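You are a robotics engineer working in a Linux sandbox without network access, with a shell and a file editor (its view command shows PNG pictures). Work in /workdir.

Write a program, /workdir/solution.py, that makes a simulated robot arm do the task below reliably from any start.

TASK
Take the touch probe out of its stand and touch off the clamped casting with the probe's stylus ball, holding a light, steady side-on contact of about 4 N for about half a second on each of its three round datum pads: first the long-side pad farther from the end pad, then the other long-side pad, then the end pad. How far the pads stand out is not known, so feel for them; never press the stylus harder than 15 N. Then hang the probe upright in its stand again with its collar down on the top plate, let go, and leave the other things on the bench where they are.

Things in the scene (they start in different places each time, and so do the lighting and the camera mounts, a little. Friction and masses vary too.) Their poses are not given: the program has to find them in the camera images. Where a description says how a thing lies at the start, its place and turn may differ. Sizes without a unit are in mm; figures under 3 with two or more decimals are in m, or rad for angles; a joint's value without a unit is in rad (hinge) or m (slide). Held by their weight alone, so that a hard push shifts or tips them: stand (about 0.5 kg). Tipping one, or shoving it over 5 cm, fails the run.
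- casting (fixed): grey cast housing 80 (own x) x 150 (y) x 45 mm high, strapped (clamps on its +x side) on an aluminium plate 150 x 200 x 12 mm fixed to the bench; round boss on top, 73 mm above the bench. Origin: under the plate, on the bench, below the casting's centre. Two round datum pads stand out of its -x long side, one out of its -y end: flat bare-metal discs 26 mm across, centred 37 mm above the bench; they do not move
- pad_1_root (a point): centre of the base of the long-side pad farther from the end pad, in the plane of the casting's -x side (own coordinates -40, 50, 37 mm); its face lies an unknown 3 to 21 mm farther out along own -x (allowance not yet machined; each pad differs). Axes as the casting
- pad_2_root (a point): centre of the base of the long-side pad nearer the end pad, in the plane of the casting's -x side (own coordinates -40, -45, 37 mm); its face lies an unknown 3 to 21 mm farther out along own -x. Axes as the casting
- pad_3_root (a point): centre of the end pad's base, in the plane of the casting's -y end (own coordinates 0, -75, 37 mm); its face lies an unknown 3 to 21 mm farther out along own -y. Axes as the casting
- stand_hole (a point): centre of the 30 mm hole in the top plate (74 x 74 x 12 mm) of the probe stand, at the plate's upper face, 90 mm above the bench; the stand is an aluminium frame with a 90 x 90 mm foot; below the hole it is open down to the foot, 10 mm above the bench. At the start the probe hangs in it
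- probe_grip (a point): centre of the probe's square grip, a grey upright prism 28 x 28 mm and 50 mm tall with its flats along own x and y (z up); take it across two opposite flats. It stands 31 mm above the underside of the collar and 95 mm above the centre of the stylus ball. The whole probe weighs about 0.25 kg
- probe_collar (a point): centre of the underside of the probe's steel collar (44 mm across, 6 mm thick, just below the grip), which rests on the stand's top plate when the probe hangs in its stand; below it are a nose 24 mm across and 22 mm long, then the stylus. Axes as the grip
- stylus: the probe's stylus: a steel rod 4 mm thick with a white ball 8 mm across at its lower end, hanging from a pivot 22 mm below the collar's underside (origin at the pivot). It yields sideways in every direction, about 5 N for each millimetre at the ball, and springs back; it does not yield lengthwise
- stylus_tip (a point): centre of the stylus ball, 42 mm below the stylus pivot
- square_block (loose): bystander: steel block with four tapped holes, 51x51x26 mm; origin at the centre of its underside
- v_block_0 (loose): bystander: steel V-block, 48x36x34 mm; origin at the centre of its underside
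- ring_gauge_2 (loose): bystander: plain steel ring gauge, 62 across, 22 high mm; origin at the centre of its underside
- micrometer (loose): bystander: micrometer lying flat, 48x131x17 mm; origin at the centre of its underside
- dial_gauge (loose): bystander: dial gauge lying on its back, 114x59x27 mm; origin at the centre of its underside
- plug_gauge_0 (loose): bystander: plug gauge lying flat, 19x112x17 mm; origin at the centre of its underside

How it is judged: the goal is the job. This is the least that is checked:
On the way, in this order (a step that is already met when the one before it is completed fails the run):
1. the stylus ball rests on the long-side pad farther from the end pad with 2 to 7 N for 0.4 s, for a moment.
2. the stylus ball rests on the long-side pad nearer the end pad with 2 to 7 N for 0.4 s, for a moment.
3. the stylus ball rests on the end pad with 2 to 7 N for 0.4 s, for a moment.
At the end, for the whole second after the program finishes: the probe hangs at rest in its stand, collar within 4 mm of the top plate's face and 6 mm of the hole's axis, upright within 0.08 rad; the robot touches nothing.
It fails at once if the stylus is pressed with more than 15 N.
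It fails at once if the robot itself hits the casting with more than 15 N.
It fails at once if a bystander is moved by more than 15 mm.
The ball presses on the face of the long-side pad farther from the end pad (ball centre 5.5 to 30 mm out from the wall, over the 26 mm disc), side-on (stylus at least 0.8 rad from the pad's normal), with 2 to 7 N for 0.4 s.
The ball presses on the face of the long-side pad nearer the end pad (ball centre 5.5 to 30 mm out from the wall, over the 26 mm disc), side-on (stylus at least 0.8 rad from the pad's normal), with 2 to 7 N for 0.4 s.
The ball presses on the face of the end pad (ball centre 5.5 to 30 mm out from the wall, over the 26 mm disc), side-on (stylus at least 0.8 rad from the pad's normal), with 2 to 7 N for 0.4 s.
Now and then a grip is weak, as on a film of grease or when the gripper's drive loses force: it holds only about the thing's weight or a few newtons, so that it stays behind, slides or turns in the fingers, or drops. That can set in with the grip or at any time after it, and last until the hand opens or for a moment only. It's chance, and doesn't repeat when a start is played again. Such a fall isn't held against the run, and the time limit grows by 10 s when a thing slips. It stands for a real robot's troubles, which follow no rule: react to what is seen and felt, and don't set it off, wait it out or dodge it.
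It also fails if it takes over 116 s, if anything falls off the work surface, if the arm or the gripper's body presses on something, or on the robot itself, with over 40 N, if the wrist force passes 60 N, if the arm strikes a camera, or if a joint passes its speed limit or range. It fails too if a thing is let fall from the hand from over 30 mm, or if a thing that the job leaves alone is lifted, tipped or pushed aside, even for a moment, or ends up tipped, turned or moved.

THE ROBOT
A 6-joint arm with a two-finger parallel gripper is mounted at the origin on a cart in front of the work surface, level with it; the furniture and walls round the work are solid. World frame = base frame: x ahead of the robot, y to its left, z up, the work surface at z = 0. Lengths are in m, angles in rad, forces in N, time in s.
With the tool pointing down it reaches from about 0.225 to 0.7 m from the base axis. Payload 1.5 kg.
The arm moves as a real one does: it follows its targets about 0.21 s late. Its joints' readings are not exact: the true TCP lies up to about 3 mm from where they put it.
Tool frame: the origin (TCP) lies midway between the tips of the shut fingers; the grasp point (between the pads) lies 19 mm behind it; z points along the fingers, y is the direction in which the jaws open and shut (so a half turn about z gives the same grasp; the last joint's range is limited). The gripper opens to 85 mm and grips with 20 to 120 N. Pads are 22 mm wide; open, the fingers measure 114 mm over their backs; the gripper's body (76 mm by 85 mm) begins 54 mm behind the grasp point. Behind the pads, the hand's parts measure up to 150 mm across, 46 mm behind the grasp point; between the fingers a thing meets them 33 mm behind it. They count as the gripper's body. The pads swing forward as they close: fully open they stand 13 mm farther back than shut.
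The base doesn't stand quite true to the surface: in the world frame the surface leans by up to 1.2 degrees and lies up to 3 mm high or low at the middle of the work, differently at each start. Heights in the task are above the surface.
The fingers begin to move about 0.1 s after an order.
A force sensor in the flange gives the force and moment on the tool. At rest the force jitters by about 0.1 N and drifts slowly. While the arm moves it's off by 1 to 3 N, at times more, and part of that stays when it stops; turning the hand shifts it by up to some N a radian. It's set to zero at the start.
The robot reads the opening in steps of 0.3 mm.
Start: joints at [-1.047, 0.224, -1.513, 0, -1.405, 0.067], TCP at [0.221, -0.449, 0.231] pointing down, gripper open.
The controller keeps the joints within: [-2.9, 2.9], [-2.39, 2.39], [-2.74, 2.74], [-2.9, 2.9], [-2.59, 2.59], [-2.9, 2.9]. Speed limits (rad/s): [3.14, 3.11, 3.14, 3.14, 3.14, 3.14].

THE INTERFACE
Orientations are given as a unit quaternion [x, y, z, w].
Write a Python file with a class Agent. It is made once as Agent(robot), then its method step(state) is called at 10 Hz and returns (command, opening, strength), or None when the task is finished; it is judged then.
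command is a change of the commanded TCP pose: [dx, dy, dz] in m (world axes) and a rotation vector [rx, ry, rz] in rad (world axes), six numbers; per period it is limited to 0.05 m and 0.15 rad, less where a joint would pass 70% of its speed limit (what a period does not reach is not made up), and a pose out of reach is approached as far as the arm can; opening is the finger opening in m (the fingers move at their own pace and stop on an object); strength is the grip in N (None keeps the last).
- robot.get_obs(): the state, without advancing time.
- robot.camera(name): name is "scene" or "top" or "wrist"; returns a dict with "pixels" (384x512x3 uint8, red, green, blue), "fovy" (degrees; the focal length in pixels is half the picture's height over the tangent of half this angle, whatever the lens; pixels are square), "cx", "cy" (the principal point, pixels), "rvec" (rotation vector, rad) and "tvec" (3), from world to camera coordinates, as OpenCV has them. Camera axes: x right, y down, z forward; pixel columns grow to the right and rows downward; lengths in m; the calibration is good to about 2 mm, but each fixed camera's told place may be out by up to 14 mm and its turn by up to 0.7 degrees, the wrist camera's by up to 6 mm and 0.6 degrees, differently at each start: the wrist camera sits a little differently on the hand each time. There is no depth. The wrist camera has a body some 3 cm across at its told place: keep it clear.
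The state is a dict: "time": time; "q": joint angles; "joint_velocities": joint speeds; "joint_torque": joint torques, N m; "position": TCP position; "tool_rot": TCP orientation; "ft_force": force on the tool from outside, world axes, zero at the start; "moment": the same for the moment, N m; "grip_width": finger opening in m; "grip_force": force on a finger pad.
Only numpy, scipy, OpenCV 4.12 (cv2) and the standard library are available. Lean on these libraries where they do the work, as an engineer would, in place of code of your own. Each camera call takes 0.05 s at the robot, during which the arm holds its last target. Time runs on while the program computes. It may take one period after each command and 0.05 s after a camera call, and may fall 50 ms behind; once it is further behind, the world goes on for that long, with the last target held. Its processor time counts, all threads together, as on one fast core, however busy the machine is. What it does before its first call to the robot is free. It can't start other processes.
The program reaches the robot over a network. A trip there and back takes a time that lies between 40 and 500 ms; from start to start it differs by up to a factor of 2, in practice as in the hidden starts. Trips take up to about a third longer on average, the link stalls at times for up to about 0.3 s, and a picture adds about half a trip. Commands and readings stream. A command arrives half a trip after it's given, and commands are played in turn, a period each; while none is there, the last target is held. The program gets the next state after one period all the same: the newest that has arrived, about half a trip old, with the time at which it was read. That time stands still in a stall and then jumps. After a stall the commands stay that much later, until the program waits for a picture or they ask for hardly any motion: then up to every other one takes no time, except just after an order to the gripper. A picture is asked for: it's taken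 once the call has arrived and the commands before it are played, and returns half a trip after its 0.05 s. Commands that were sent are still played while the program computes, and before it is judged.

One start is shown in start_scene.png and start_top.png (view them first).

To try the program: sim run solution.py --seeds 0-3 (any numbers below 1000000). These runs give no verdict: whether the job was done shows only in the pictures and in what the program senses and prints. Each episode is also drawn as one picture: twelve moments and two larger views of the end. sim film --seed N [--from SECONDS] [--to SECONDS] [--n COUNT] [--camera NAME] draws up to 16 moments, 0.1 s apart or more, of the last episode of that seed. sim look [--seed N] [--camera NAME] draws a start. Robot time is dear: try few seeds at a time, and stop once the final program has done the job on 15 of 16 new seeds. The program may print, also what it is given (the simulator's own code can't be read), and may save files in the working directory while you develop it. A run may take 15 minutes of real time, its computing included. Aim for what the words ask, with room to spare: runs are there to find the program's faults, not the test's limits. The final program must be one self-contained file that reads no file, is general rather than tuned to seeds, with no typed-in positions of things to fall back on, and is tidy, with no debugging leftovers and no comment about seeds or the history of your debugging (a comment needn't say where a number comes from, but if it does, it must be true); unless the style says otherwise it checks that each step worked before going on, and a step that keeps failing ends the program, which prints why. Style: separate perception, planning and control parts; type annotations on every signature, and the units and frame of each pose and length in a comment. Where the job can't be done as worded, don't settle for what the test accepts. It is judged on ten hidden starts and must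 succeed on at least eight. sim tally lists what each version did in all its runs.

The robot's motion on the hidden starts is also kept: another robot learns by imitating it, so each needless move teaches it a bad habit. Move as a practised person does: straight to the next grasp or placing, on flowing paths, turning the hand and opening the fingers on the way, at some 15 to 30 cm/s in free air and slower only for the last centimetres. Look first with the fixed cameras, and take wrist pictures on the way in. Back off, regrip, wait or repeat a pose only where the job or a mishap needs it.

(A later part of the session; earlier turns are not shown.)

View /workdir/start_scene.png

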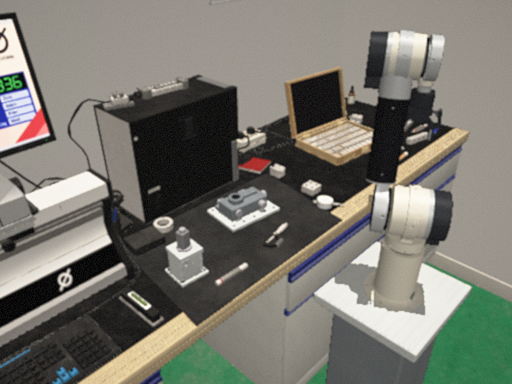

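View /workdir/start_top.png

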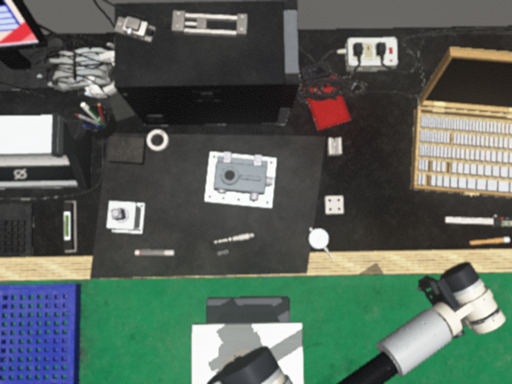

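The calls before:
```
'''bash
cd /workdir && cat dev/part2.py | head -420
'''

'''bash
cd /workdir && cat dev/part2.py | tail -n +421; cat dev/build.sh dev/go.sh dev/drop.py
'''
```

```text


# ======================================================================================
# Planning: tool poses (m, rad; world frame) and the paths between them
# ======================================================================================

PERIOD = 0.1                            # s
FAST, BRISK, CAREFUL = 0.27, 0.16, 0.06     # m/s
TURN_RATE = 1.1                         # rad/s

# At this heading the wrist camera faces the pads from the robot's side, clear of the furniture.
TOUCH_YAW = -2.4                        # rad, world frame
WRIST_TURN = 2.7                        # rad, farthest the hand heads from the arm's bearing
GRASP_HEIGHT = 0.015                    # m, TCP above the collar's underside
HOVER = 0.100                           # m, above the grasp: for pictures, and the ball is clear
STAND_OFF = PAD_HIGHEST + 0.005         # m, from the wall to the ball when feeling begins
NOSE_LENGTH = 0.022                     # m
TRAVEL_HEIGHT = 0.20                    # m, world frame: the TCP clears all on the bench
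SIDE_HOVER = 0.125                      # m, above the seat, for a probe held aslant
SIDE_OPENING = 0.041                    # m, to take the probe from the bench

Leg = tuple[Array, float]               # tool pose to pass (m, world frame), speed to it (m/s)


def blend(start: Array, legs: Sequence[Leg], ease: int = 4) -> list[Array]:
    """One tool pose per period along the legs, with ends and corners eased over ease periods."""
    first = Rotation.from_matrix(start[:3, :3])
    knots, times = [np.r_[start[:3, 3], 0, 0, 0]], [0.0]
    for goal, speed in legs:
        knots.append(np.r_[goal[:3, 3], rotvec_of(goal[:3, :3] @ start[:3, :3].T)])
        travel, turn = np.linalg.norm((knots[-1] - knots[-2]).reshape(2, 3), axis=1)
        times.append(times[-1] + max(travel / speed, turn / TURN_RATE, 1e-3))
    ticks = np.linspace(0, times[-1], int(np.ceil(times[-1] / PERIOD)) + 1)
    path = np.array([np.interp(ticks, times, column) for column in np.transpose(knots)])
    path = np.pad(path, ((0, 0), (ease - 2, ease - 1)), mode="edge")
    path = np.lib.stride_tricks.sliding_window_view(path, ease, axis=1).mean(2).T
    return [pose(p[:3], (Rotation.from_rotvec(p[3:]) * first).as_rotvec()) for p in path]


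def bearing(frame: Array) -> float:
    """Direction (rad) in which a pose in the world frame lies from the robot's base."""
    return float(np.arctan2(frame[1, 3], frame[0, 3]))


def grasp_yaw(stand: Array) -> float:
    """Middle (rad, world frame) of the quarter turn of headings used to take the probe."""
    return max(TOUCH_YAW + 0.5, bearing(stand) - WRIST_TURN + np.pi / 4)


def grasp_pose(probe: Array) -> Array:
    """Tool pose across two flats of the probe, which hangs at a pose (m, world frame)."""
    yaw = grasp_yaw(probe) + wrap(yaw_of(probe) - grasp_yaw(probe), np.pi / 2)
    return upright(apply(probe, UP * GRASP_HEIGHT), yaw) @ FLIP


def touch_pose(casting: Array, held: Array, ball: Array) -> Array:
    """Tool pose that holds the probe (held: tool frame) upright, its ball at a casting point (m)."""
    return upright(apply(casting, ball - BALL), TOUCH_YAW) @ np.linalg.inv(held)


def before_pad(pad: int, gap: float) -> Array:
    """Centre (m, casting frame) of the ball on a pad's axis, a gap (m) from the wall."""
    return apply(PADS[pad], UP * (gap + BALL_RADIUS))


def way_to_pad(pad: int, from_above: bool) -> list[tuple[Array, float]]:
    """Ball positions (m, casting frame) and speeds (m/s) that lead to where a pad is felt from."""
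    start = before_pad(pad, STAND_OFF)
    if from_above:
        return [(before_pad(pad, STAND_OFF + 0.002) + UP * 0.035, BRISK), (start, 0.1)]
    clear, wide = before_pad(pad - 1, STAND_OFF + 0.004), before_pad(pad, STAND_OFF + 0.003)
    if np.allclose(PADS[pad][:3, 2], PADS[pad - 1][:3, 2]):
        return [(clear, CAREFUL), (start, BRISK)]
    corner = np.array([clear[0] + 0.008, wide[1], start[2]])
    return [(clear, CAREFUL), (corner, BRISK), (start, BRISK)]


def hang_pose(stand: Array, held: Array) -> Array:
    """Tool pose that seats the probe (held: tool frame) in the stand (m, world frame)."""
    yaw = max(TOUCH_YAW, bearing(stand) - WRIST_TURN + 0.1)
    return upright(stand[:3, 3], yaw) @ np.linalg.inv(held)


def over(tool: Array, goal: Array) -> list[Leg]:
    """Legs to a high goal, first straight up if the tool is low and not below it already."""
    climb = goal[2, 3] - tool[2, 3]
    if climb < 0.02 or np.linalg.norm(goal[:2, 3] - tool[:2, 3]) < 0.01:
        return [(goal, FAST if climb < 0.02 else BRISK)]
    return [(moved(tool, UP * climb), BRISK), (goal, FAST)]


def in_hole(probe: Array, stand: Array) -> bool:
    """Whether the probe's stylus is down the stand's hole, and in line with it (world poses)."""
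    collar, ball = apply(np.linalg.inv(stand) @ probe, [np.zeros(3), BALL])
    return bool(ball[2] < 0 and max(np.hypot(*collar[:2]), np.hypot(*ball[:2])) < 0.004)


def firmly_seated(held: Array) -> bool:
    """Whether the probe (m, tool frame) sits deep and straight enough in the jaws to work with."""
    grip = apply(held, UP * (GRASP_HEIGHT + GRASP_DEPTH))
    return bool(np.linalg.norm(grip + UP * GRASP_DEPTH) < 0.010 and -held[2, 2] > np.cos(0.15))


def leans(tool: Array) -> bool:
    """Whether a tool pose (world frame) points well away from straight down."""
    return bool(tool[2, 2] > -np.cos(0.45))


# The arm: per joint, its place (m) in the frame of the link before, and its axis.
JOINTS = (((0, 0, 0.2616), (0, 0, 1)), ((0, 0.0126, 0), (0, 1, 0)), ((0, 0, 0.3573), (0, -1, 0)),
          ((0, 0, 0.4255), (0, 0, 1)), ((0, -0.0459, 0), (0, -1, 0)), ((0, 0, 0.3084), (0, 0, 1)))
# Joint ranges (rad) to plan in: inside the limits, and off the wrist's singular pose.
JOINT_RANGE = np.array([(-2.7, -2.2, -2.6, -2.7, -2.4, -2.75), (2.7, 2.2, -0.4, 2.7, -0.4, 2.75)])
# Spheres (x, y, z, radius; m) that cover the forearm and wrist, in the fourth link's frame, and
# the hand behind the finger pads, in the tool frame.
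WRIST_SPHERES = np.array([(0, 0, -0.2, 0.055), (0, 0, -0.1, 0.055), (0, 0.035, 0, 0.06), (0, -0.05, 0, 0.06)])
HAND_SPHERES = np.array([(0, 0, -0.25, 0.045), (0, 0, -0.18, 0.048), (0, 0, -0.11, 0.047),
                         (0, 0.045, -0.07, 0.027), (0, -0.045, -0.07, 0.027), (*MOUNT[:3, 3], 0.025)])


def link_poses(joints: Array) -> list[Array]:
    """Poses (m, world frame) of the links at joint angles (rad); the last is the tool."""
    frames = [np.eye(4)]
    for angle, (place, axis) in zip(joints + [0, 0, 0, 0, 0, np.pi], JOINTS):
        frames.append(frames[-1] @ pose(place, angle * np.array(axis)))
    return frames[1:]


def solve_joints(tool: Array, near: Array) -> Array | None:
    """Joint angles (rad) in the planning range for a tool pose (m, world frame), if any."""
    def error(arm: Array) -> Array:
        """How far the first five joints leave the TCP (m) and the fingers' direction off."""
        miss = link_poses(np.r_[arm, 0])[-1] - tool
        return np.r_[miss[:3, 3], 0.3 * miss[:3, 2]]

    found = least_squares(error, near[:5], method="lm", max_nfev=120, xtol=1e-6)
    joints = np.r_[found.x, yaw_of(np.linalg.inv(link_poses(np.r_[found.x, 0])[-1]) @ tool)]
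    in_range = np.all((JOINT_RANGE[0] < joints) & (joints < JOINT_RANGE[1]))
    return joints if in_range and found.cost < 1e-9 else None


def swing(start: Array, end: Array) -> list[Array]:
    """One tool pose (m, world frame) per period, turning the joints smoothly between angles (rad)."""
    tools = [link_poses(q)[-1] for q in np.linspace(start, end, 11)]
    steps = np.array([twist_between(a, b) for a, b in zip(tools, tools[1:])]).reshape(10, 2, 3)
    travel, turn = 10 * np.linalg.norm(steps, axis=2).max(0)
    duration = 1.5 * max(travel / 0.3, max(turn, np.abs(end - start).max()) / 1.3, 0.3)
    phase = np.linspace(0, 1, int(duration / PERIOD) + 2)[1:]
    return [link_poses(start + (end - start) * p)[-1] for p in phase ** 2 * (3 - 2 * phase)]


class Obstacles:
    """What stands on the bench, as footprints with heights (m, world frame)."""

    def __init__(self, casting: Array, stand: Array, small_things: Array, bench: float) -> None:
        self.bench = bench
        furniture = (MAP_X > 0.735) | (np.abs(MAP_Y) > 0.475) & (MAP_X > 0.33)  # round the work
        layers = ((small_things, 0.032), (footprint(casting, 0.150, 0.200), 0.012),
                  (footprint(casting, 0.115, 0.185), 0.052), (footprint(casting, 0.080, 0.150), 0.073),
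                  (footprint(stand, 0.084, 0.084), STAND_HEIGHT), (furniture, 0.42))
        self.layers = [(ndimage.distance_transform_edt(~cells) * MAP_CELL, bench + height)
                       for cells, height in layers]

    def clearance(self, frame: Array, spheres: Array, fixed_only: bool = False) -> float:
        """Least gap (m) between the obstacles and spheres (x, y, z, radius) in a world pose."""
        centres = apply(frame, spheres[:, :3])
        cells = ((centres[:, :2] - MAP_CORNER) / MAP_CELL).T[::-1]
        gaps = [np.hypot(ndimage.map_coordinates(distance, cells, order=1, mode="nearest"),
                         np.maximum(centres[:, 2] - top, 0)) for distance, top in self.layers[fixed_only:]]
        return float(np.min(np.min(gaps + [centres[:, 2] - self.bench], axis=0) - spheres[:, 3]))

    def arm_clearance(self, joints: Array) -> float:
        """Least gap (m) between the obstacles and the arm at joint angles (rad), pads aside."""
        links = link_poses(joints)
        return min(self.clearance(links[3], WRIST_SPHERES), self.clearance(links[5], HAND_SPHERES))


def plan_side_grasp(probe: Array, obstacles: Obstacles, joints: Array) -> Array:
    """Tool pose (m, probe frame) in which to take the probe, lying at a pose (m, world frame).

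    The more the hand leans towards the probe's cap, the less it must lean to hang it up; with the
    camera on the stylus's side, it can watch that.
    """
    quarter = max((pose(rotvec=UP * k * np.pi / 2) for k in range(4)), key=lambda q: (probe @ q)[2, 0])
    tips = np.array([(x, side * (SIDE_OPENING / 2 + y), -0.005, 0.002)
                     for x in (-0.009, 0.009) for side in (1, -1) for y in (0.002, 0.012)])
    support = max(obstacles.bench, probe[2, 3] - 0.024 if probe[2, 3] < obstacles.bench + 0.03 else -1)
    options = []
    for slant, half_turn in product((0.9, 1.1, 1.3, 1.45, 1.57), (0, np.pi)):
        for outward in np.arange(0, 0.0161, 0.002):
            grasp = (quarter @ pose((outward, 0, GRASP_HEIGHT + GRASP_DEPTH + 0.002), (0, slant, 0))
                     @ FLIP @ pose(UP * GRASP_DEPTH, UP * half_turn))
            tool = probe @ grasp
            if (obstacles.clearance(tool, tips, fixed_only=True) > 0.003
                    and apply(tool, tips[:, :3])[:, 2].min() > support + 0.005):
                break
        else:
            continue
        at = solve_joints(tool, joints)
        if at is None or solve_joints(moved(tool, UP * 0.15), at) is None:
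            continue
        gap = obstacles.arm_clearance(at)
        if gap > 0.003:
            crowding = max(0.0, 0.02 - gap) + max(0.0, 0.004 - obstacles.clearance(tool, tips))
            options.append((slant + 0.2 * half_turn + 20 * outward + 40 * crowding, grasp))
    if not options:
        raise Failure("the probe has fallen where the hand cannot take it")
    return min(options, key=lambda option: option[0])[1]


def plan_side_hang(stand: Array, held: Array, obstacles: Obstacles, joints: Array) -> float:
    """Heading (rad, world frame) at which to hang a probe that is held aslant (m, tool frame)."""
    options = []
    for yaw in np.arange(0, 2 * np.pi, np.pi / 10):
        seated = upright(stand[:3, 3], yaw) @ np.linalg.inv(held)
        low = solve_joints(seated, joints)
        high = None if low is None else solve_joints(moved(seated, UP * SIDE_HOVER), low)
        if high is None or obstacles.arm_clearance(low) < 0.005:
            continue
        way = np.linspace(joints, high, 8)
        gap = min(obstacles.arm_clearance(q) for q in [low, *way])
        ball_gap = min(obstacles.clearance(link_poses(q)[-1] @ held, np.r_[BALL, 0][None]) for q in way)
        if min(gap, ball_gap - 0.015) > 0.005:
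            options.append((np.abs(high - joints).max() - 100 * min(gap, 0.03), float(yaw)))
    if not options:
        raise Failure("the arm cannot reach the stand with the probe held aslant")
    return min(options)[1]


# ======================================================================================
# Control: streaming paths and feeling for contact over a link with delay
# ======================================================================================

Steps = Generator[Array, None, Any]     # one change of the commanded pose (world axes) per period

GRIP_FORCE = 100.0                      # N
START_SAG = np.array([-0.00015, 0.00025, -0.00055])   # m, world frame: first reading less target

TOUCH_FORCE, CONTACT_FORCE = 4.0, 0.4   # N
TOUCH_TIME = 0.35                       # s of readings; the link's delay adds to the dwell
STYLUS_RATE = 3100.0                    # N/m, stylus and grip together
ARM_GIVE = 0.00055                      # m, by which the arm falls short under the touch force
FEEL_SPEED = 0.005                      # m/s, at most
# While feeling, the target leads the last reading by no more than it takes to make the force
# wanted, so a contact cannot grow harder than that however late the news of it comes.
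FEEL_LEAD, SEAT_LEAD = TOUCH_FORCE / STYLUS_RATE + ARM_GIVE, 0.0013     # m


class Arm:
    """The commanded pose and the hand; every motion is a generator of commands."""

    def __init__(self, state: dict[str, Any]) -> None:
        self.state = state
        self.target = moved(self.tool, -START_SAG)      # m, world frame
        self.opening = FULL_OPENING                     # m

    @property
    def tool(self) -> Array:
        """Latest reading of the tool pose (m, world frame)."""
        return pose(self.state["position"], Rotation.from_quat(self.state["tool_rot"]).as_rotvec())

    @property
    def width(self) -> float:
        """Latest reading of the opening (m)."""
        return self.state["grip_width"]

    def holds(self) -> bool:
        """Whether the jaws are stopped by something as wide as the probe's grip."""
        return self.opening == 0 and GRIP_WIDTH - 0.004 < self.width < GRIP_WIDTH + 0.005

    def holds_firmly(self) -> bool:
        return self.holds() and self.state["grip_force"] > 0.6 * GRIP_FORCE

    def check_hold(self) -> None:
        if not self.holds():
            raise Mishap("the probe has left the fingers")

    def check_firm_hold(self) -> None:
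        self.check_hold()
        if not self.holds_firmly():
            raise Mishap("the grip has gone weak")

    def command(self, target: Array) -> Array:
        """The command that changes the target to a new pose (m, world frame)."""
        change = np.r_[target[:3, 3] - self.target[:3, 3],
                       rotvec_of(target[:3, :3] @ self.target[:3, :3].T)]
        self.target = target
        return change

    def move(self, legs: Sequence[Leg], check: Callable[[], None] | None = None) -> Steps:
        """Follow the legs; check is called every period and may break the move off."""
        yield from self.follow(blend(self.target, legs), check)

    def follow(self, targets: list[Array], check: Callable[[], None] | None) -> Steps:
        for target in targets:
            if check:
                check()
            yield self.command(target)

    def joints(self) -> Array:
        """Joint angles (rad) of the commanded pose."""
        found = solve_joints(self.target, self.state["q"])
        return self.state["q"] if found is None else found

    def travel(self, goal: Array, check: Callable[[], None] | None = None) -> Steps:
        """Go to a high tool pose (m, world frame); by the joints, if the hand has far to turn."""
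        turn = np.linalg.norm(twist_between(self.target, goal)[3:])
        if not (leans(self.target) or leans(goal) or turn > 2.0):
            yield from self.move(over(self.target, goal), check)
            return
        if self.target[2, 3] < TRAVEL_HEIGHT - 0.02:
            yield from self.move([(moved(self.target, UP * (TRAVEL_HEIGHT - self.target[2, 3])), BRISK)], check)
        start = self.joints()
        end = solve_joints(goal, start)
        if end is None:
            raise Failure("a pose that the job needs is out of the arm's reach")
        yield from self.follow(swing(start, end), check)

    def pause(self, duration: float) -> Steps:
        """Hold the target for a duration (s)."""
        for _ in range(round(duration / PERIOD)):
            yield np.zeros(6)

    def wait(self, done: Callable[[], bool], limit: float) -> Steps:
        """Hold still until done, or for limit (s); returns whether it is done."""
        for _ in range(round(limit / PERIOD)):
            if done():
                return True
            yield np.zeros(6)
        return done()

    def arrived(self, within: float = 0.001) -> bool:
        """Whether the TCP is read to be within a distance (m) of its target."""
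        return bool(np.linalg.norm(self.state["position"] - self.target[:3, 3]) < within)

    def shut(self) -> Steps:
        """Order the jaws shut, and give them the time they need."""
        self.opening = 0.0
        yield from self.pause(0.4)

    def release(self, opening: float = FULL_OPENING) -> Steps:
        """Open the jaws to an opening (m), waiting until they are clear of the grip."""
        self.opening = opening
        if not (yield from self.wait(lambda: self.width > GRIP_WIDTH + 0.008, 2.5)):
            raise Failure("the gripper does not open")

    def press(self, direction: Array, reach: float, ball: Array) -> Steps:
        """Feel along a direction (world axes) for up to reach (m), and hold the touch force.

        The force is taken from the moment, which the long lever to the ball (m, tool frame) makes
        far steadier than the force reading.  The joints stick and then jump when they reverse,
        so the target only advances unless the force is much too high.
        Returns the travel (m) at which the ball made contact.
        """
        start = self.target
        lever = np.cross(direction, start[:3, :3] @ (ball - FLANGE))            # m, world axes
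        unloaded: list[float] = []
        contact: list[tuple[float, float, float]] = []      # time, force, travel at no force
        advance, trimmed = 0.0, 0.0
        for _ in range(round(25.0 / PERIOD)):
            self.check_firm_hold()
            time, travel = self.state["time"], (self.state["position"] - start[:3, 3]) @ direction
            reading = self.state["moment"] @ lever / (lever @ lever)
            force = reading - np.median(unloaded) if len(unloaded) > 2 else 0.0
            if force < CONTACT_FORCE:
                unloaded.append(reading)
                contact.clear()
                advance = max(advance, min(advance + FEEL_SPEED * PERIOD, travel + FEEL_LEAD))
                if travel > reach:
                    raise Mishap("the ball met nothing")
            elif not contact or time > contact[-1][0]:
                contact.append((time, force, travel - force / STYLUS_RATE))
                began, _, surface = contact[0]
                if contact[-1][2] - surface > 0.002:
                    raise Mishap("the probe gives way in the fingers")
                if time - began > 8.0:
                    break
                band = 1.0 if time - began < 3.0 else 1.6   # N
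                recent = [f for t, f, _ in contact if t >= time - TOUCH_TIME]
                if time - began > TOUCH_TIME and len(recent) > 3 and np.all(
                        np.abs(np.array(recent) - TOUCH_FORCE) < band):
                    return surface
                if len(contact) == 1:
                    advance, trimmed = max(advance, surface + FEEL_LEAD), time
                elif time - trimmed > 0.8 and not -band < force - TOUCH_FORCE < 1.6:
                    advance, trimmed = advance + 0.8 * (TOUCH_FORCE - force) / STYLUS_RATE, time
            yield self.command(moved(start, direction * advance))
        raise Mishap("the touch force would not settle")

    def lower(self, floor: float, free: list[float]) -> Steps:
        """Feel downwards to a TCP height (m, world frame); returns whether something bore up.

        free holds upward force readings (N) taken with the probe hanging free, and gains more.
        """
        for _ in range(round(10.0 / PERIOD)):
            self.check_hold()
            height = self.state["position"][2]
            free.append(self.state["ft_force"][2])
            if free[-1] - np.median(free) > 2.2 and height < self.target[2, 3] + 0.003:
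                return True
            if height < floor:
                break
            yield self.command(moved(self.target, UP * np.clip(
                height - SEAT_LEAD - self.target[2, 3], -FEEL_SPEED * PERIOD, 0)))
        return False

    def find_hole(self, seated: Array) -> Steps:
        """Feel the nose into the hole, about a seat (m, world frame); returns the seat found."""
        around = [0.0035 * np.array([np.cos(a), np.sin(a), 0]) for a in np.arange(5) * 0.4 * np.pi]
        for offset in [np.zeros(3), *around]:
            yield from self.move([(moved(self.target, UP * 0.003), CAREFUL)] * int(offset.any())
                                 + [(moved(seated, offset + UP * (NOSE_LENGTH + 0.003)), 0.03)])
            yield from self.wait(self.arrived, 1.0)
            if not (yield from self.lower(seated[2, 3] + NOSE_LENGTH - 0.004, [])):
                return moved(seated, offset)
        yield from self.move([(moved(seated, UP * HOVER), CAREFUL)])
        raise Mishap("the probe's nose does not go into the hole")

    def seat(self, seated: Array, doubt: float) -> Steps:
        """Lower the probe until it rests, at a tool pose (m, world frame) give or take doubt (m)."""
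```

```text
        free: list[float] = []

        def check() -> None:
            self.check_hold()
            free.append(self.state["ft_force"][2])
            if free[-1] - np.median(free) > 6.0:
                raise Mishap("the probe caught on the stand")

        stages = ((0.070, 0.1), (NOSE_LENGTH + 0.008, 0.12), (doubt, CAREFUL))  # m above, m/s
        clearance = self.target[2, 3] - seated[2, 3]
        try:
            yield from self.move([(moved(seated, UP * height), speed)
                                  for height, speed in stages if height < clearance], check)
        except Mishap:
            if self.holds():
                yield from self.move([(moved(self.tool, UP * 0.010), BRISK)])
            raise
        if not (yield from self.lower(seated[2, 3] - doubt - 0.004, free)):
            raise Mishap("the collar did not come to rest on the stand")


# ======================================================================================
# The job
# ======================================================================================

class Agent:
    """Takes the probe, touches the pads in turn and hangs it up, mending mishaps on the way."""

    MISHAPS = 5                         # allowed before giving up
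    BALL_SHIFT = 0.004                  # m, in the hand: more casts doubt on the last touch

    def __init__(self, robot: Any) -> None:
        self.robot = robot
        self.arm: Arm | None = None
        self.sight: Sight | None = None
        self.touched = 0                # pads touched off
        self.confirmed = 0              # of those, how many a later picture has borne out
        self.home = np.eye(4)           # m, world frame: the tool pose at the first picture
        self.script = self.job()

    def step(self, state: dict[str, Any]) -> tuple[Array, float, float] | None:
        self.arm = self.arm or Arm(state)
        self.arm.state = state
        try:
            command = next(self.script, None)
        except Failure as failure:
            print(f"Giving up: {failure}.")
            return None
        return None if command is None else (command, self.arm.opening, GRIP_FORCE)

    def look(self, camera: str = "wrist") -> View:
        view = View(self.robot.camera(camera))
        self.arm.state = self.robot.get_obs()
        return view

    def job(self) -> Steps:
        arm = self.arm
        self.home = arm.target
        sight = self.sight = Sight(self.look("top"))
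        trouble = None
        for _ in range(self.MISHAPS + 1):
            try:
                if sight.held:
                    self.check_probe(self.nearest_thing(), place=False)
                yield from self.carry_on()
                print("Done: three pads touched off, and the probe hangs in its stand.")
                return
            except Mishap as mishap:
                trouble = str(mishap)
                print(f"{arm.state['time']:.1f} s: {trouble}.")
                sight.held = sight.held and arm.holds()
        raise Failure(f"too many mishaps, the last being that {trouble}")

    def carry_on(self) -> Steps:
        """Do what is left of the job, from wherever the probe now is."""
        arm, sight = self.arm, self.sight
        while True:
            if not sight.held:
                if not (yield from self.inspect_stand()):
                    yield from self.take_from_bench()
                elif self.touched < len(PADS):
                    yield from self.take_from_stand()
                else:
                    return
            if self.touched < len(PADS) and arm.holds_firmly() and firmly_seated(sight["probe"]):
                yield from self.touch_pads()
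            yield from self.hang()

    def nearest_thing(self) -> str:
        """The casting or the stand, whichever is nearer the hand."""
        return min(("casting", "stand"), key=lambda name: np.linalg.norm(
            self.sight[name][:2, 3] - self.arm.target[:2, 3]))

    def inspect_stand(self) -> Steps:
        """Go above the stand with the hand open; returns whether the probe hangs in it."""
        arm, stand = self.arm, self.sight["stand"]
        arm.opening = FULL_OPENING
        near = np.linalg.norm(arm.target[:2, 3] - stand[:2, 3]) < 0.02
        above = apply(stand, UP * (GRASP_HEIGHT + HOVER))
        if near and not leans(arm.target):
            goal = moved(arm.target, UP * (above[2] - arm.target[2, 3]))
        else:
            goal = upright(above, grasp_yaw(stand)) @ FLIP
        yield from arm.travel(goal)
        view = self.look()
        return self.sight.probe_hangs(view, arm.width)

    def take_from_stand(self) -> Steps:
        arm, grasp = self.arm, grasp_pose(self.sight["probe"])
        arm.opening = GRIP_WIDTH + 0.030
        yield from arm.move([(moved(grasp, UP * 0.045), BRISK), (grasp, 0.1)])
        yield from arm.pause(0.2)       # the arm's lag
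        view = yield from self.grip()
        self.sight.note_seat(view, arm.width)

    def grip(self) -> Steps:
        """Shut the jaws on the probe, afresh if they bite weakly; returns a picture of the hold."""
        arm = self.arm
        for _ in range(3):
            yield from arm.shut()
            view = self.look()
            if (yield from arm.wait(arm.holds_firmly, 0.4)):
                self.sight.take_hold(view, self.nearest_thing(), arm.width)
                return view
            if not arm.holds():
                break
            print(f"{arm.state['time']:.1f} s: the jaws bite weakly.")
            yield from arm.release(GRIP_WIDTH + 0.020)
        raise Mishap("the jaws got no firm hold of the probe")

    def take_from_bench(self) -> Steps:
        """Find the fallen probe and lift it by its grip."""
        arm, sight = self.arm, self.sight
        arm.opening = FULL_OPENING
        yield from arm.travel(self.home)    # as in the first top picture, so only the probe differs
        yield from arm.wait(arm.arrived, 1.5)
        for place in sight.changes(self.look("top")):
            yield from arm.travel(upright(place + UP * 0.18, grasp_yaw(pose(place))) @ FLIP)
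            yield from arm.wait(lambda: arm.arrived(0.02), 1.0)
            view = self.look()
            if sight.find_fallen(view, place, arm.width):
                break
        else:
            raise Mishap("the fallen probe cannot be found")
        grasp = plan_side_grasp(sight["probe"], self.obstacles(), arm.joints())
        print('grasp',twist_between(np.eye(4),grasp).round(3),grasp[2,2].round(2),solve_joints(sight['probe']@grasp,arm.joints()).round(2))  #DBG
        near = sight["probe"] @ grasp @ pose(UP * -0.045)
        yield from arm.travel(moved(sight["probe"] @ grasp, UP * 0.15))
        arm.opening = SIDE_OPENING
        yield from arm.move([(near, BRISK)])
        yield from arm.wait(lambda: arm.arrived(0.01), 1.0)
        view = self.look()
        if not sight.follow_fallen(view, arm.width):
            raise Mishap("the fallen probe is not where it seemed to be")
        print('near',(sight['probe'][:3,3]*1e3).round(1),sight['probe'][2,:3].round(2))  #DBG
        grasp = sight["probe"] @ grasp
        yield from arm.move([(grasp @ pose(UP * -0.025), CAREFUL), (grasp @ pose(UP * -0.003), 0.04),
                             (grasp, 0.015)])
        yield from arm.wait(lambda: arm.arrived(0.004), 1.0)
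        yield from self.grip()
        yield from arm.move([(moved(arm.target, UP * (TRAVEL_HEIGHT - arm.target[2, 3])), BRISK)],
                            arm.check_hold)
        self.check_probe(self.nearest_thing(), place=False)

    def obstacles(self) -> Obstacles:
        sight = self.sight
        return Obstacles(sight["casting"], sight["stand"], sight.small_things(), sight.bench_height())

    def check_probe(self, beside: str, place: bool = True) -> None:
        """Take a wrist picture: where the probe sits in the hand, and the thing beside it."""
        view = self.look()
        self.arm.check_hold()
        shift = self.sight.probe_shift(view, beside, self.arm.width)
        if place:
            self.sight.place(view, beside, self.arm.width)
        print('look',beside,round(shift*1e3,1),(twist_between(FLIP,self.sight['probe'])*1e3).round(1),(self.sight[beside][:3,3]*1e3).round(1))  #DBG
        if shift > self.BALL_SHIFT and self.confirmed < self.touched:
            self.touched = self.confirmed
            raise Mishap("the probe has moved in the fingers, so the last touch is in doubt")
        self.confirmed = self.touched
        if shift == np.inf:
            raise Mishap("the probe cannot be made out in the hand")

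    def touch_pads(self) -> Steps:
        """Carry the probe to the casting and touch off the pads that remain."""
        arm, sight = self.arm, self.sight

        def holding_ball_at(ball: Array) -> Array:
            """Tool pose (m, world frame) for a ball position (m, casting frame)."""
            return touch_pose(sight["casting"], sight["probe"], ball)

        def check_seat() -> None:
            self.check_probe("casting")
            if not firmly_seated(sight["probe"]):
                raise Mishap("the probe sits askew in the fingers")

        first = self.touched
        overview = holding_ball_at(before_pad(first, STAND_OFF) + UP * HOVER)
        back = (arm.target[:3, 3] - overview[:3, 3]) * [1, 1, 0]
        overview = moved(overview, back * 0.03 / max(np.linalg.norm(back), 0.03))
        yield from arm.move(over(arm.target, overview), arm.check_firm_hold)
        check_seat()
        for pad in range(first, len(PADS)):
            way = way_to_pad(pad, pad == first)
            yield from arm.move([(holding_ball_at(ball), speed) for ball, speed in way],
                                arm.check_firm_hold)
            check_seat()
            start = holding_ball_at(way[-1][0])
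            if np.linalg.norm(start[:3, 3] - arm.target[:3, 3]) > 0.0025:
                yield from arm.move([(start, CAREFUL)], arm.check_firm_hold)
            outward = (sight["casting"] @ PADS[pad])[:3, 2]
            gap = STAND_OFF + (arm.target[:3, 3] - start[:3, 3]) @ outward
            ball = apply(sight["probe"], BALL)
            try:
                height = gap - (yield from arm.press(-outward, gap + 0.002, ball))
                if not 0 < height < STAND_OFF:
                    raise Mishap(f"the ball met something other than pad {pad + 1}")
            except Mishap:
                yield from arm.move([(start, CAREFUL)])
                raise
            print(f"Pad {pad + 1} touched off, about {height * 1000:.0f} mm out from its wall.")
            self.touched = pad + 1

    def hang(self) -> Steps:
        """Carry the probe to the stand, seat it and let go."""
        arm, sight = self.arm, self.sight
        if in_hole(arm.target @ sight["probe"], sight["stand"]):
            yield from arm.seat(self.seat_below(), 0.004)
        elif leans(sight["probe"]):
            yield from self.hang_aslant()
        else:
            hover = moved(hang_pose(sight["stand"], sight["probe"]), UP * HOVER)
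            legs = over(arm.target, hover)
            if self.confirmed < self.touched:
                away = moved(arm.target, (sight["casting"] @ PADS[self.touched - 1])[:3, 2] * 0.010)
                legs = [(away, CAREFUL)] + over(away, hover)
            yield from arm.move(legs, arm.check_hold)
            yield from arm.pause(0.1)   # lets the arm slow down, for a sharp picture
            self.check_probe("stand")
            yield from arm.seat(hang_pose(sight["stand"], sight["probe"]), 0.001)
        yield from arm.release()
        sight.held = False

    def hang_aslant(self) -> Steps:
        """Seat a probe that is held from the side, where the camera has a poor view of the hole."""
        arm, sight = self.arm, self.sight
        yaw = plan_side_hang(sight["stand"], sight["probe"], self.obstacles(), arm.joints())
        seated = upright(sight["stand"][:3, 3], yaw) @ np.linalg.inv(sight["probe"])
        print('side hang',solve_joints(seated,arm.joints()).round(2),(sight['stand'][:3,3]*1e3).round(1))  #DBG
        yield from arm.travel(moved(seated, UP * SIDE_HOVER), arm.check_hold)
        yield from arm.move([(moved(seated, UP * 0.085), 0.1)], arm.check_hold)
        self.check_probe("stand", place=False)
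        yield from arm.move([(moved(self.seat_below(), UP * (NOSE_LENGTH + 0.012)), CAREFUL)], arm.check_hold)
        yield from arm.wait(lambda: arm.arrived(0.005), 1.0)
        view = self.look()
        ok = sight.refine(view, "stand", arm.width, doubt=2.5)
        print('refine',ok,(sight['stand'][:3,3]*1e3).round(1))  #DBG
        seated = yield from arm.find_hole(self.seat_below())
        yield from arm.seat(seated, 0.004)

    def seat_below(self) -> Array:
        """Tool pose (m, world frame), turned as it is now, that brings the collar to its seat."""
        collar = (self.arm.target @ self.sight["probe"])[:3, 3]
        return moved(self.arm.target, self.sight["stand"][:3, 3] - collar)
cd /workdir; cat dev/part1.py dev/part2.py > dev/dbg.py; grep -v '#DBG' dev/dbg.py > solution.py
#!/bin/bash
# go.sh program seeds : run with logging, rename logs by seed
cd /workdir; cat $1 dev/logger.py > dev/run.py; sim run dev/run.py --seeds $2 > dev/out.txt; grep -v KEY dev/out.txt
awk '/^seed [0-9]+:/{s=$2; sub(":","",s)} /KEY/{print s,$2}' dev/out.txt | while read s k; do mv data/r_$k.pkl data/L$s.pkl; done

_step=Agent.step
def _dstep(self,st):
    out=_step(self,st)
    if out is None or self.sight is None: return out
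    if not hasattr(self,'dn'):
        rng=np.random.default_rng(int(self.sight.top.pixels.sum())); self.dn=0; self.when=rng.choice(WHEN);self.dt=0;self.carry=0
    if self.sight.held: self.dt+=1
    if self.touched==3: self.carry+=1
    if (self.dt>self.when>0 or self.carry>-self.when>0) and self.dn<LEN:
        if self.dn==0: print('DROP',self.when,round(st['time'],1),self.arm.target[:3,3].round(3))
        self.dn+=1;return out[0],.0305,out[2]
    return out
Agent.step=_dstep
```

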